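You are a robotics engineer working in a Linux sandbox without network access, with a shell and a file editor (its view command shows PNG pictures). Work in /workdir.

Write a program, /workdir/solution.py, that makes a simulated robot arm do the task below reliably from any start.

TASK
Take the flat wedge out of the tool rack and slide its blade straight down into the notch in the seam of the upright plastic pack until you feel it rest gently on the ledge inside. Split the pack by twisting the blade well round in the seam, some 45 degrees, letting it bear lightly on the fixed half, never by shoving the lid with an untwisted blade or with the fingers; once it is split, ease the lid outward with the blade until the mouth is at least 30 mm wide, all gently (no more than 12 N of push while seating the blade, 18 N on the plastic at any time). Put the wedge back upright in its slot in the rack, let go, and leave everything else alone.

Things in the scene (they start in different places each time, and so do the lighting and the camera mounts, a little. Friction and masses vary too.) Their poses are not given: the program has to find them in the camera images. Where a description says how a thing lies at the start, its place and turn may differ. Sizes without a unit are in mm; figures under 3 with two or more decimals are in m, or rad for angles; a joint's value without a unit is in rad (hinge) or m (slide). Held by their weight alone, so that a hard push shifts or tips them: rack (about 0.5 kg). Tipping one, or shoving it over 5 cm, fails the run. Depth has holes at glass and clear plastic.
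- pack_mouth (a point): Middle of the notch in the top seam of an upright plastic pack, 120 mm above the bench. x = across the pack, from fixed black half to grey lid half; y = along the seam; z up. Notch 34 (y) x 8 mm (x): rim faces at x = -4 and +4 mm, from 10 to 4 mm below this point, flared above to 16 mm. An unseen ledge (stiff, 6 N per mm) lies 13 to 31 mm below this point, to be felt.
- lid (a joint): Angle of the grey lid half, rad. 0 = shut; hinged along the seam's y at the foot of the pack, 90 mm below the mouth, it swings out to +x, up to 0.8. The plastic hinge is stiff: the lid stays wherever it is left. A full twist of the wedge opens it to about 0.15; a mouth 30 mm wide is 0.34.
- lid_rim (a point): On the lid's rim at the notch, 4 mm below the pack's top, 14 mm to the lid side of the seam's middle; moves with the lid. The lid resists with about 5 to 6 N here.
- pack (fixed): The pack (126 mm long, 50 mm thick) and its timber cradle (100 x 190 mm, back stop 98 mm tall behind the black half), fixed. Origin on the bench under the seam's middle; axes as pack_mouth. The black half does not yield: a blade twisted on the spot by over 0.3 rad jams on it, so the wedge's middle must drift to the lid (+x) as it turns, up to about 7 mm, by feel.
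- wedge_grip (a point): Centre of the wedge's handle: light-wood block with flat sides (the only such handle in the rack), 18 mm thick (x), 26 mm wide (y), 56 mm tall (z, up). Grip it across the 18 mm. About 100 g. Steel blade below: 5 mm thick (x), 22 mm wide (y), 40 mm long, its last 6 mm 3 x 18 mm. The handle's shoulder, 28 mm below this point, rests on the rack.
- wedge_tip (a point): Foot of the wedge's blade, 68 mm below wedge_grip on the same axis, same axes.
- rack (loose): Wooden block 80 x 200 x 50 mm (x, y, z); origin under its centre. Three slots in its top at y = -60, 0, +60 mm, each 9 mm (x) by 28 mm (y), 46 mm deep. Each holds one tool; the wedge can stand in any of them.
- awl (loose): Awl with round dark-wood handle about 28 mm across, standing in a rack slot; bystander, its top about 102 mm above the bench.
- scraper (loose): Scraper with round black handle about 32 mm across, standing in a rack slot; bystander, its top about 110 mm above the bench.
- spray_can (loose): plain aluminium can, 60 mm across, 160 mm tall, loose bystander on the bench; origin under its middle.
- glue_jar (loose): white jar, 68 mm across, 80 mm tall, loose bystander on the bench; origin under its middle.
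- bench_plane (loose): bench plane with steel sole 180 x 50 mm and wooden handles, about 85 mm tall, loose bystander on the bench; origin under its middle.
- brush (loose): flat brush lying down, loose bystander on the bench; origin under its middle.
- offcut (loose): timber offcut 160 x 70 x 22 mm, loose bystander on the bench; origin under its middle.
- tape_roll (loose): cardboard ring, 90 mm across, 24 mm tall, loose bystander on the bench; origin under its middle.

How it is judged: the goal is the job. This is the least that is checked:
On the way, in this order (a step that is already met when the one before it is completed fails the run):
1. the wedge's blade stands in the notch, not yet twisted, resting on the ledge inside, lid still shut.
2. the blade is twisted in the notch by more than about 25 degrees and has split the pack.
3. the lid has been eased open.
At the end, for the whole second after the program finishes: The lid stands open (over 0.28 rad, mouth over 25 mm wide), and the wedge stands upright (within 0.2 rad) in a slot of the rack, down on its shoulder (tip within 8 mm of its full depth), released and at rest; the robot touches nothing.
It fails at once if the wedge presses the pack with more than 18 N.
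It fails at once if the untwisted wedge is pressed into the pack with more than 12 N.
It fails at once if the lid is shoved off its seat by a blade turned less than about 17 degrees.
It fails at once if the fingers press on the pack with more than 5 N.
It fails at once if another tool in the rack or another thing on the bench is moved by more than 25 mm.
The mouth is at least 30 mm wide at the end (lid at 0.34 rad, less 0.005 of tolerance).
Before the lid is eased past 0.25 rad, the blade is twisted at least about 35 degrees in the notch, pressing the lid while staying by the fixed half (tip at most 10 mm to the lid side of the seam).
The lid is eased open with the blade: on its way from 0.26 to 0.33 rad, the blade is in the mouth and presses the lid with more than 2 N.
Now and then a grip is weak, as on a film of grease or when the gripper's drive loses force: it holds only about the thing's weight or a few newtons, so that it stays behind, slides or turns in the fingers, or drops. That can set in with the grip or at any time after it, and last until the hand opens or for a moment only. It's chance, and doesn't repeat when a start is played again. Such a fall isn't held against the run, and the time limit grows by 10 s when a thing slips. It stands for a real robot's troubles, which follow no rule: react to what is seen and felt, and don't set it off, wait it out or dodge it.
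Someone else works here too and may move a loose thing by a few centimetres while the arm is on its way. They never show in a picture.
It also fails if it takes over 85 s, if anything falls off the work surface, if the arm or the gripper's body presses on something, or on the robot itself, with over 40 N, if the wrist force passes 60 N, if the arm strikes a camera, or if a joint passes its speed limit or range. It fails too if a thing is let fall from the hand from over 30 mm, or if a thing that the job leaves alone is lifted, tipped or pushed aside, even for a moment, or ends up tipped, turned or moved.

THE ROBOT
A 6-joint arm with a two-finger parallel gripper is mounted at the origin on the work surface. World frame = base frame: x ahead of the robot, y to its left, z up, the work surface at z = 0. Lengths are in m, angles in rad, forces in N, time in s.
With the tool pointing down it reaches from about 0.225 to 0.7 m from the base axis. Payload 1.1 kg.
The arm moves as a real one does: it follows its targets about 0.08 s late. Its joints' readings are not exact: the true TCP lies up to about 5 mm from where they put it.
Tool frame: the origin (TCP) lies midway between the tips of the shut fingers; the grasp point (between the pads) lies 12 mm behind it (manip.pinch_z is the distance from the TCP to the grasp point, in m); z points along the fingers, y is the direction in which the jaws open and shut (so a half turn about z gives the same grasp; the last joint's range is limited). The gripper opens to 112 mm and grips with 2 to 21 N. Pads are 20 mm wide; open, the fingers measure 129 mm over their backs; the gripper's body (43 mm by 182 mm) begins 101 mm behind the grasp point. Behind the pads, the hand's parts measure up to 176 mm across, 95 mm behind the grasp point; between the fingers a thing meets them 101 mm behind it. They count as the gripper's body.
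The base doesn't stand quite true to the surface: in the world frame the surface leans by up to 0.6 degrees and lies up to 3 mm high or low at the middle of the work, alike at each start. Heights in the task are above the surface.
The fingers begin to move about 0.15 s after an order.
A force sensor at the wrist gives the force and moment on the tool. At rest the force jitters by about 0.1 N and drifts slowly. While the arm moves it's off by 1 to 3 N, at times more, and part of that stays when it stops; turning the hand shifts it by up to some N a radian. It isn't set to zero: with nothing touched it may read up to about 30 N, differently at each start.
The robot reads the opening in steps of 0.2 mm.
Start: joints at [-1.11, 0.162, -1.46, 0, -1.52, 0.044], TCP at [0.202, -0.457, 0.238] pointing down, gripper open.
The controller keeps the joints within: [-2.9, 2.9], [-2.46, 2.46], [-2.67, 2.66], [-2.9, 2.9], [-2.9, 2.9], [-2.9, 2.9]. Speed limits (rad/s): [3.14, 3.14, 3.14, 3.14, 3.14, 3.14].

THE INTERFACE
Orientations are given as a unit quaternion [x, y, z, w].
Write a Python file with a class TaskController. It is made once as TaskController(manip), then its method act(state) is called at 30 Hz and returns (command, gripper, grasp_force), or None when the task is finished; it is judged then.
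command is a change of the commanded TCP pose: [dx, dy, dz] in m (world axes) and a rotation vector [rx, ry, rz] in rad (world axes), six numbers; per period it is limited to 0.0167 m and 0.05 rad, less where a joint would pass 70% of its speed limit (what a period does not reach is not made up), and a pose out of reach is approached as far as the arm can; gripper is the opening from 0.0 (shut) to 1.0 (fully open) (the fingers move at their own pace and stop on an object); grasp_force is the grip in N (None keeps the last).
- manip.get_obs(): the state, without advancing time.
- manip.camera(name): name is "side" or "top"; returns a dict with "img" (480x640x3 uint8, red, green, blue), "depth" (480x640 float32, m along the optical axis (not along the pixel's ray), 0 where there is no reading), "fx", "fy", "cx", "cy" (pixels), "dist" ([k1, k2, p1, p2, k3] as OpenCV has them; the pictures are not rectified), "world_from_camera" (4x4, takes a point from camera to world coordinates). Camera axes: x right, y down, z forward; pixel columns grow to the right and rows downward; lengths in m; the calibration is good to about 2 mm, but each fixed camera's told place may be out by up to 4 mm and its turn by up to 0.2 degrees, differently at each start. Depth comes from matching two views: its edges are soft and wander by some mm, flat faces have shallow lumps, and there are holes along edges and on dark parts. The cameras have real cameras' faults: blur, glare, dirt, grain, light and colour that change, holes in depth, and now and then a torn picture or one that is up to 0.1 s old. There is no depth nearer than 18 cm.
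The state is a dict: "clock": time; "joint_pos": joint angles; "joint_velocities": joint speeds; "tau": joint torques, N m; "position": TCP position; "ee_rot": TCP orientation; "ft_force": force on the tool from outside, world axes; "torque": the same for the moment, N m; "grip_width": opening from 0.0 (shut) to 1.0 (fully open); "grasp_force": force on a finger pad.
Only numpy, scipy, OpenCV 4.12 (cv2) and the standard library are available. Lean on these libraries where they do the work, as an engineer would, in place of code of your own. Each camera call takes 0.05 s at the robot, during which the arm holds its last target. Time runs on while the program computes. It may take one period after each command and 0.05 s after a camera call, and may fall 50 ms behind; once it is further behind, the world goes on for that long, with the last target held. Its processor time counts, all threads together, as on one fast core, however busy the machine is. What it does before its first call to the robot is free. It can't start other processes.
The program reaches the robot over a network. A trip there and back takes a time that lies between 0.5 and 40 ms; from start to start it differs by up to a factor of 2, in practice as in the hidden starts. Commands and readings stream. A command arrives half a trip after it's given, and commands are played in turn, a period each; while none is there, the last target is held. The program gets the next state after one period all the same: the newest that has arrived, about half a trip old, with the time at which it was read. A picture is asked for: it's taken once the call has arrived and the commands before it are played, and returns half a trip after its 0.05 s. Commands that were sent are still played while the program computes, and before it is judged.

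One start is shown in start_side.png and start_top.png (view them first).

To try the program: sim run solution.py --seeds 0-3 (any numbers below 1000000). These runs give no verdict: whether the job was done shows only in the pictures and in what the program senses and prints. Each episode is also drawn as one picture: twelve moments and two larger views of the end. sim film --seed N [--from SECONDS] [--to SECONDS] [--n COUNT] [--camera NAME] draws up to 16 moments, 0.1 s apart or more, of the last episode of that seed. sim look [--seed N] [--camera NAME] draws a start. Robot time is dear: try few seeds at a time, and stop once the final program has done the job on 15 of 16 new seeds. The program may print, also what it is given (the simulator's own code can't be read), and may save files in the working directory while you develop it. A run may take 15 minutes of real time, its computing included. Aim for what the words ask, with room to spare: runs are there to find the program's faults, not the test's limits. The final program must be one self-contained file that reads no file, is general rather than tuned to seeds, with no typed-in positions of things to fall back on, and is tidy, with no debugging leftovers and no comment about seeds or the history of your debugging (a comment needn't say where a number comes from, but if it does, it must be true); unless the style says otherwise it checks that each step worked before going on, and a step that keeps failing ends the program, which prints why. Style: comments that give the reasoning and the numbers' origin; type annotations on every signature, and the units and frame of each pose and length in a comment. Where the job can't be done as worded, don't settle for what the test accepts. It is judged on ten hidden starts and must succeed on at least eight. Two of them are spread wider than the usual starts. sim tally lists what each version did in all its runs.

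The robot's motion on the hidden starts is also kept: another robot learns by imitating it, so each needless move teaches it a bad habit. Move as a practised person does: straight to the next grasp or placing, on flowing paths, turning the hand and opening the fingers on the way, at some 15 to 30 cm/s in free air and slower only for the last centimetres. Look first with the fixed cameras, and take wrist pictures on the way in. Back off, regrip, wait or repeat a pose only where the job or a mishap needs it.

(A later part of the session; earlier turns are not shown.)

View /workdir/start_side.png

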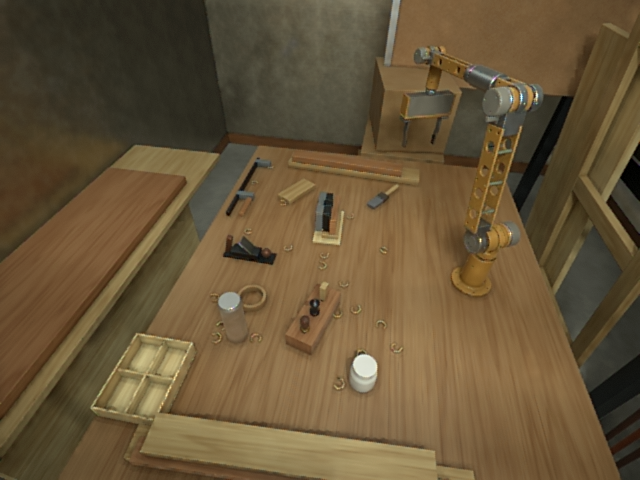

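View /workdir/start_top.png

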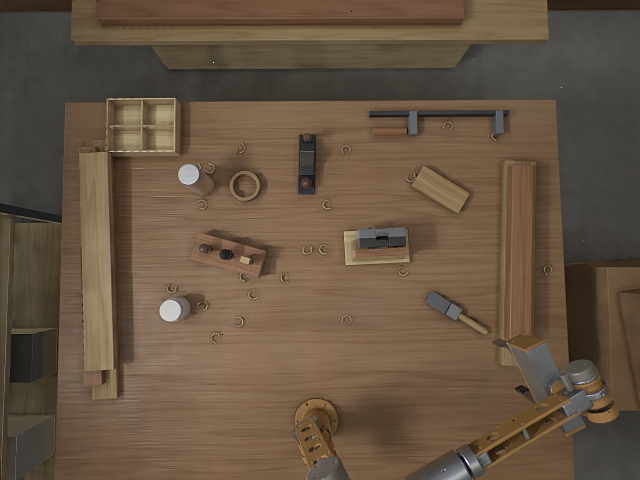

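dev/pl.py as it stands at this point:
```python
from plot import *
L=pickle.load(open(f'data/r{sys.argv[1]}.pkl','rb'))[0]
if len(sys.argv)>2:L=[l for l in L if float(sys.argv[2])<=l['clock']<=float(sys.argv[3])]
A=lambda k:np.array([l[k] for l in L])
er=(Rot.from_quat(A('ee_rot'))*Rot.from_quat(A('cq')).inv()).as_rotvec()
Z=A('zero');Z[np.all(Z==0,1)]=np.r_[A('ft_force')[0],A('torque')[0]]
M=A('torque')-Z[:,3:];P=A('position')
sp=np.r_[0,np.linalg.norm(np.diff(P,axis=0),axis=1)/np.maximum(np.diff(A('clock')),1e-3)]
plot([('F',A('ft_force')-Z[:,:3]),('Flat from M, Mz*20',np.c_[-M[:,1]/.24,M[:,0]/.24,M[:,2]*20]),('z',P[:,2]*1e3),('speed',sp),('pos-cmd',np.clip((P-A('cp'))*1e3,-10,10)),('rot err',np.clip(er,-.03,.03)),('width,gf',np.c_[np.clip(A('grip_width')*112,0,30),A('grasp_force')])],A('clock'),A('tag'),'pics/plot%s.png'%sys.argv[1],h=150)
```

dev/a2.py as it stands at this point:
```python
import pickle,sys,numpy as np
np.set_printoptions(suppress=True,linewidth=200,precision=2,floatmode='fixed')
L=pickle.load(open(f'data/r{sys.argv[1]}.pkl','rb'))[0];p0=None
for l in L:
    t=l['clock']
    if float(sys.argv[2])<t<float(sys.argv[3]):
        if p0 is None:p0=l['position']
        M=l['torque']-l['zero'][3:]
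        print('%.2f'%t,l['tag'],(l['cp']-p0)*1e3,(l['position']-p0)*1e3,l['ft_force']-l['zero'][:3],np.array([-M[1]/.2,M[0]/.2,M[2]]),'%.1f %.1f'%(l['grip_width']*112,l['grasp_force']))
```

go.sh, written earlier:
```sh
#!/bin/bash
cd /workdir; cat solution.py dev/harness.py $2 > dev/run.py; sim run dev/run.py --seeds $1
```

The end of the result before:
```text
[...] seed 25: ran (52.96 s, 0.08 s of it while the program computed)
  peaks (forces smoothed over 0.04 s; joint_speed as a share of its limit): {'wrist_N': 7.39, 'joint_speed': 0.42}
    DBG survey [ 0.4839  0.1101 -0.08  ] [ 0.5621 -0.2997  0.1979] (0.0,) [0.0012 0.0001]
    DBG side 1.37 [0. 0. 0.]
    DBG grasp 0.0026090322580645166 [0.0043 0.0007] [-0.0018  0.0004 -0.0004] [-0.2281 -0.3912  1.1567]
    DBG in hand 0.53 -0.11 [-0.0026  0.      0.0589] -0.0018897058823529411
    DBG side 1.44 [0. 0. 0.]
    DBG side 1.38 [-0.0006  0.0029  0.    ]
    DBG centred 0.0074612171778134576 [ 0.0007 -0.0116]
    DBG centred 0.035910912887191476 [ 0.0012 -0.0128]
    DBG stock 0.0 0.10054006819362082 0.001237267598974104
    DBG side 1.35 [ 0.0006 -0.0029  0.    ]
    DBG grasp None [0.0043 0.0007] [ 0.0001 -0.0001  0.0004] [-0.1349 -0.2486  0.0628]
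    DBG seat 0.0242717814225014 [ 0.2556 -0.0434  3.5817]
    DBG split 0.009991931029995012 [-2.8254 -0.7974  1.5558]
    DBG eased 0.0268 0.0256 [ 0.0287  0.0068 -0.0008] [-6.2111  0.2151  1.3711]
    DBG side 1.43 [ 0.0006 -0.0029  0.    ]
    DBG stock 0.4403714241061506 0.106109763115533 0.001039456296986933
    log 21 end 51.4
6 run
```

```bash
cd /workdir; python3 dev/pl.py 21 3 28; python3 dev/pl.py 17 7 17;python3 dev/pl.py 16 7 17; python3 dev/a2.py 17 9.6 14.8 | awk 'NR%3==0'
```

View /workdir/pics/plot21.png

View /workdir/pics/plot17.png

```text
9.68 open_.seat.try_g.land [-1.17 -0.53  0.42] [-0.09 -0.05  0.05] [-0.41  0.18  3.78] [-0.83 -0.56 -0.02] 18.0 21.0
9.78 open_.seat.try_g.land [-1.23 -0.55  0.49] [-0.21 -0.16  0.15] [0.01 0.34 3.05] [ 0.00 -0.28 -0.00] 18.0 21.0
9.88 open_.split [-1.25 -0.55  0.68] [-0.26 -0.20  0.20] [-0.03  0.41  2.34] [-0.08 -0.22  0.01] 18.0 21.0
9.97 open_.split [-1.29 -0.55  0.85] [-0.33 -0.21  0.25] [ 0.11 -0.02  1.71] [-0.08 -0.14 -0.01] 18.0 21.0
10.07 open_.split [-1.34 -0.55  0.92] [-0.60 -0.18  0.29] [0.55 1.04 1.28] [-0.13  0.09  0.00] 18.0 21.0
10.18 open_.split [-1.41 -0.55  1.05] [-1.15 -0.03  0.31] [-0.29 -0.51  1.87] [-0.06 -0.05  0.00] 18.0 21.0
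10.28 open_.split [-1.45 -0.57  1.18] [-1.89  0.13  0.31] [-0.50  0.42  1.62] [-0.21 -0.00 -0.00] 18.0 21.0
10.38 open_.split [-1.24 -0.69  1.26] [-2.51  0.38  0.29] [-0.63  0.69  1.97] [-0.60 -0.19 -0.01] 18.0 21.0
10.47 open_.split [-1.26 -0.83  1.40] [-3.13  0.65  0.30] [-1.55 -0.01  1.88] [-1.46 -0.48 -0.00] 18.0 21.0
10.57 open_.split [-1.62 -1.05  1.59] [-3.69  0.82  0.62] [-1.44  0.70  1.95] [-2.45 -0.73 -0.06] 18.0 21.0
10.68 open_.split [-2.25 -1.38  1.94] [-4.35  1.12  1.04] [-1.98 -0.00  3.49] [-2.60 -1.08 -0.10] 18.0 21.0
10.78 open_.split [-2.44 -1.61  2.28] [-4.69  0.88  1.25] [-1.00  0.40  2.71] [-1.57 -0.31 -0.10] 18.0 21.0
10.88 open_.split [-2.27 -1.78  2.44] [-4.88  0.73  1.39] [-1.04  0.84  1.40] [-1.74 -0.24 -0.10] 18.0 21.0
10.97 open_.split [-2.29 -1.97  2.62] [-4.97  0.68  1.42] [-2.72  1.20  2.29] [-2.18 -0.17 -0.11] 18.0 21.0
11.07 open_.split [-2.45 -2.11  2.81] [-5.08  0.63  1.45] [-2.28  0.37  2.23] [-2.37 -0.15 -0.12] 18.0 21.0
11.18 open_.split [-2.67 -2.22  2.88] [-5.23  0.53  1.53] [-1.18 -0.18  0.99] [-2.16 -0.13 -0.13] 18.0 21.0
11.28 open_.split [-2.85 -2.30  2.88] [-5.40  0.42  1.58] [-1.18 -0.00  0.72] [-1.98 -0.11 -0.16] 18.0 21.0
11.38 open_.split [-2.99 -2.36  2.90] [-5.55  0.32  1.64] [-1.51  0.59  1.79] [-1.63 -0.01 -0.14] 18.0 21.0
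11.47 open_.split [-3.07 -2.39  2.93] [-5.67  0.24  1.68] [-2.00  0.99  0.66] [-1.45  0.03 -0.15] 18.0 21.0
11.57 open_.split [-3.22 -2.40  2.94] [-5.70  0.13  1.71] [-1.97  1.36  1.39] [-1.94  0.12 -0.14] 18.0 21.0
11.68 open_.split [-3.79 -2.40  2.95] [-5.67 -0.19  1.75] [-2.18  1.30  0.86] [-2.95  0.49 -0.16] 18.0 21.0
11.78 open_.split.glide [-4.32 -2.35  2.95] [-5.68 -0.39  1.80] [-2.65  1.81  0.71] [-3.14  1.20 -0.14] 18.0 21.0
11.88 open_.split.glide [-4.32 -2.35  2.95] [-5.67 -0.51  1.85] [-2.60  2.11 -0.35] [-3.12  1.89 -0.12] 18.0 21.0
11.97 open_.split.glide [-4.32 -2.35  2.95] [-5.35 -0.70  2.15] [-2.99  2.32  0.84] [-2.66  1.57 -0.10] 18.0 21.0
12.07 open_.split.glide [-4.32 -2.35  2.95] [-4.56 -1.31  2.30] [-1.17  2.15  0.89] [-1.27  0.75 -0.06] 18.0 21.0
12.18 open_.split.glide [-4.32 -2.35  2.95] [-3.60 -2.43  2.45] [-0.87  1.26  1.19] [-0.07 -0.06 -0.03] 18.0 21.0
12.28 open_.split.glide [-4.32 -2.35  2.95] [-1.99 -2.60  2.48] [-1.61  0.35  0.30] [-0.08  0.22 -0.03] 18.0 21.0
12.38 open_.ease [-4.12 -2.41  2.28] [-1.39 -2.38  2.51] [-0.11  0.19 -0.08] [ 0.14  0.25 -0.00] 18.0 21.0
12.47 open_.ease [-2.88 -2.78  1.28] [-1.38 -2.39  2.52] [0.22 1.11 0.25] [ 0.46  0.59 -0.01] 18.0 21.0
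12.57 open_.ease [-1.15 -3.29  0.28] [-1.52 -2.60  2.57] [0.54 1.87 0.20] [ 0.81  1.55 -0.01] 18.0 21.0
12.68 open_.ease [ 0.57 -3.80 -0.72] [-0.91 -2.75  2.20] [-0.51  2.43  0.68] [0.18 1.81 0.00] 18.0 21.0
12.78 open_.ease [ 2.30 -4.31 -1.60] [-0.14 -2.90  1.06] [-0.70  3.42  1.07] [-1.06  2.47 -0.03] 18.0 21.0
12.88 open_.ease [ 4.07 -4.67 -2.13] [ 0.08 -3.02  0.33] [-1.72  2.97  2.57] [-2.11  3.60 -0.04] 18.0 21.0
12.97 open_.ease [ 5.94 -4.70 -1.69] [ 0.92 -2.97 -0.01] [-5.11  2.93  4.95] [-6.05  2.71 -0.09] 18.0 21.0
13.07 open_.ease [ 7.81 -4.73 -1.15] [ 2.83 -3.47 -0.27] [-4.54  2.66  3.88] [-6.00  2.43 -0.09] 18.0 21.0
13.18 open_.ease [ 9.67 -4.77 -0.85] [ 4.34 -3.85 -0.49] [-5.01  2.56  3.31] [-6.20  2.25 -0.10] 18.0 21.0
13.28 open_.ease [11.54 -4.80 -0.70] [ 5.89 -4.22 -0.77] [-5.72  1.61  3.28] [-6.33  1.91 -0.09] 18.0 21.0
13.38 open_.ease [13.41 -4.83 -0.83] [ 7.49 -4.60 -1.08] [-4.89  2.04  2.41] [-6.58  1.69 -0.10] 18.0 21.0
13.47 open_.ease [15.28 -4.86 -0.99] [ 9.17 -4.99 -1.47] [-5.47  1.67  2.56] [-6.68  1.21 -0.10] 18.0 21.0
13.57 open_.ease [17.15 -4.90 -1.19] [10.91 -5.40 -1.88] [-5.49  1.32  2.57] [-6.88  0.98 -0.12] 18.0 21.0
13.68 open_.ease [19.01 -4.93 -1.33] [12.63 -5.80 -2.33] [-6.05  0.48  2.41] [-6.96  0.60 -0.10] 18.0 21.0
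13.78 open_.ease [20.88 -4.96 -1.62] [14.33 -6.18 -2.79] [-5.21  0.53  1.93] [-7.12  0.32 -0.12] 18.0 21.0
13.88 open_.ease [22.75 -5.00 -2.06] [16.10 -6.56 -3.30] [-5.56  0.81  2.00] [-7.18  0.11 -0.10] 18.0 21.0
13.97 open_.ease [24.62 -5.03 -2.39] [17.93 -6.89 -3.86] [-4.95  0.57  2.55] [-7.28 -0.09 -0.10] 18.0 21.0
14.07 open_.ease [26.49 -5.06 -2.90] [19.75 -7.07 -4.39] [-5.73  0.58  1.40] [-7.30 -0.02 -0.12] 18.0 21.0
14.18 open_.ease [28.35 -5.09 -3.28] [21.57 -7.16 -4.98] [-4.97  0.76  2.15] [-7.33 -0.08 -0.12] 18.0 21.0
14.28 open_.ease [30.22 -5.13 -3.59] [23.35 -7.17 -5.55] [-5.96  0.82  2.36] [-7.28 -0.00 -0.11] 18.0 21.0
14.38 open_.ease [32.09 -5.16 -4.09] [25.14 -7.11 -6.07] [-5.89  0.67  1.40] [-7.26  0.25 -0.12] 18.0 21.0
14.47 open_.ease.glide [30.61 -5.40 -4.10] [27.01 -7.01 -6.57] [-5.40  1.16  1.75] [-7.30  0.30 -0.11] 18.0 21.0
14.57 open_.ease.glide [27.02 -5.79 -3.74] [27.39 -6.94 -6.56] [-5.02  1.33  1.92] [-6.29  0.53 -0.09] 18.0 21.0
14.68 open_.ease.glide [23.50 -6.18 -3.38] [26.97 -7.12 -6.16] [-3.97  1.46  0.47] [-4.37  1.21 -0.05] 18.0 21.0
```

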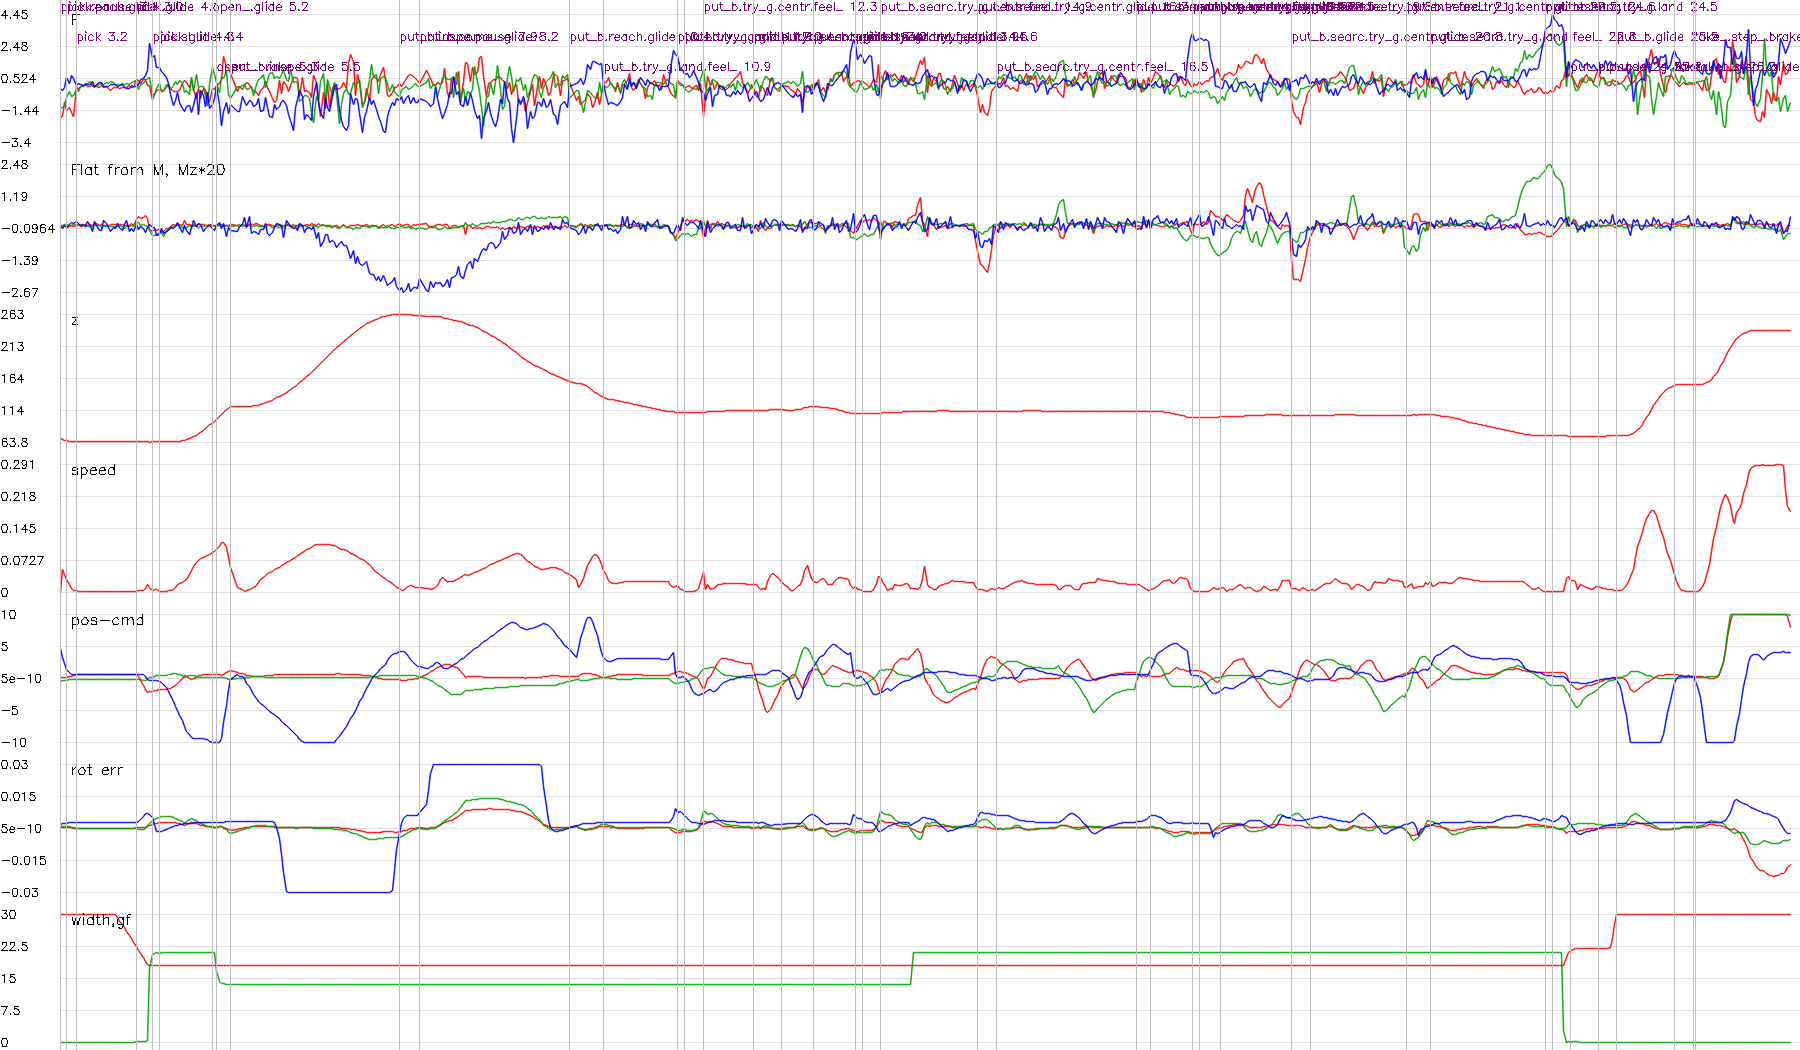

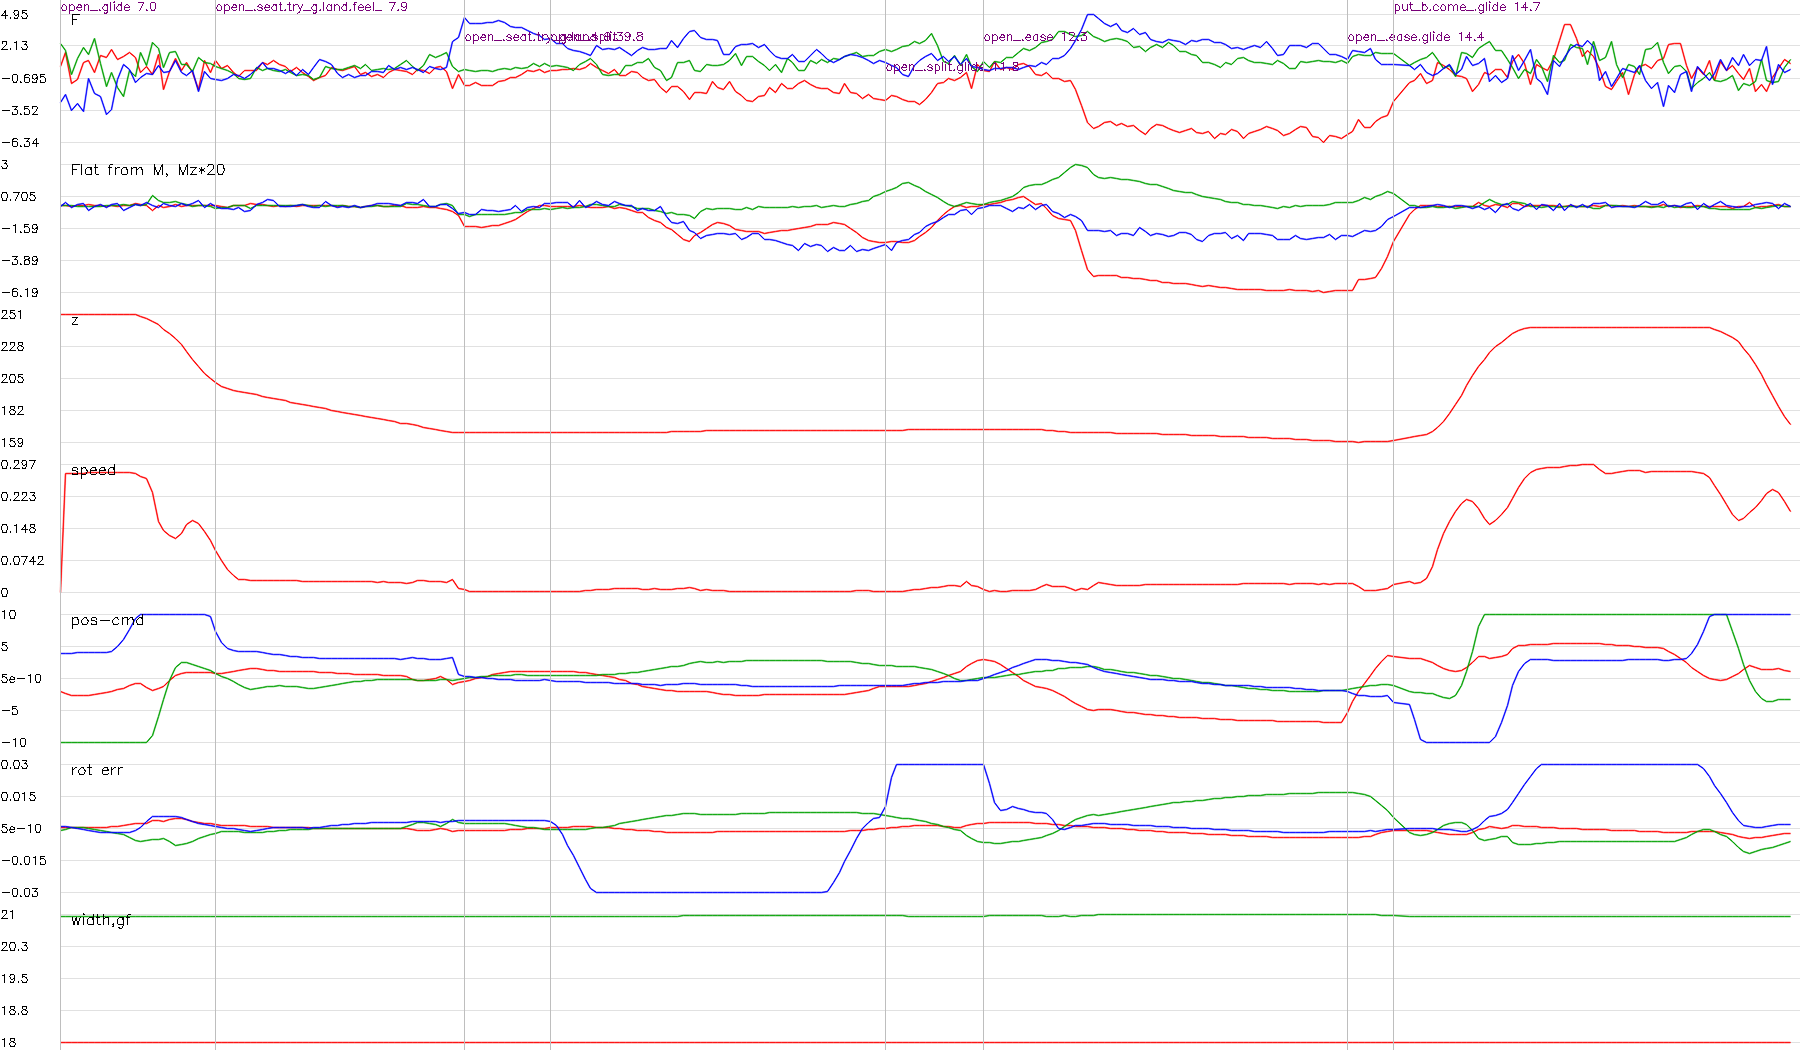

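```bash
cd /workdir; cat > dev/f6.py <<'E'

_B2=TaskController
class TaskController(_B2):
    def seat(s,mouth):
        z=yield from s.land(mouth-.037,mouth+.004,.3)
        a=axes_of(s.pack[2])
        yield from s.glide([s.state['position']+.003*UP],accel=.2)
        ok=(yield from s.centre_in_gap(a[0],.011)),(yield from s.centre_in_gap(a[1],.02))
        e=a@(s.position-s.point(s.pack,0))
        z2=yield from s.land(mouth-.037,seconds=.3)
        print('PROBE',ok,'err',e*1e3,'depth',(mouth-z)*1e3,(mouth-z2)*1e3,'az',np.arctan2(s.slot[1],s.slot[0]).round(2),np.arctan2(s.pack[1],s.pack[0]).round(2))
        raise Failure('probe done')
E
(dev/go.sh 21-24 dev/f6.py; dev/go.sh 8-8 dev/f6.py) | grep -e PROBE -e grasp -e survey
```

```text
    DBG survey [ 0.5988  0.2025 -0.2886] [ 0.5853 -0.1825 -0.2699] (0.06,) [-0.0041  0.0004]
    DBG grasp 0.005136559139784945 [ 0.0015 -0.0011] [-0.0015  0.0004 -0.0001] [0.0226 0.0254 0.2963]
    PROBE (True, True) err [-2.1437  6.7949] depth 11.23956334028209 26.218190011508533 az -0.3 0.33
    DBG survey [ 0.5137 -0.1309  0.1063] [0.6069 0.2155 0.2347] (0.06,) [ 0.0009 -0.0007]
    DBG grasp 0.004806881720430109 [0.0061 0.0005] [-0.0012 -0.0001 -0.0003] [-0.0349  0.0104  0.1817]
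    PROBE (True, True) err [-0.6387 -1.0546] depth 14.984664997000047 15.176782572603297 az 0.34 -0.25
    DBG survey [ 0.6595  0.1202 -0.2727] [ 0.6031 -0.1696 -0.1958] (0.0,) [-0.0008  0.0024]
    DBG grasp 0.003927741935483871 [0.0036 0.0015] [-0.0011  0.0001 -0.0005] [ 0.0506  0.0483 -0.2004]
    PROBE (True, True) err [-1.7398  4.9427] depth 18.98214913714999 18.834683893955763 az -0.27 0.18
    DBG survey [ 0.5753 -0.2578  0.0053] [ 0.6081  0.2433 -0.29  ] (0.06,) [0.0014 0.0037]
    DBG grasp 0.006015698924731182 [0.0077 0.0018] [-0.0009 -0.0003 -0.    ] [-0.1057  0.184   0.0947]
    PROBE (True, True) err [-3.7808 -1.1125] depth 10.069466783586002 28.386479051333847 az 0.38 -0.42
    DBG survey [0.5052 0.2129 0.1999] [ 0.5434 -0.2399 -0.0899] (0.0,) [-0.0006 -0.0003]
    DBG grasp 0.004367311827956988 [ 0.0044 -0.0008] [-0.0016  0.0006 -0.0003] [ 0.0899 -0.1686 -0.1833]
    PROBE (True, True) err [0.2026 3.9227] depth 19.55564500155435 19.293613728280796 az -0.42 0.4
```

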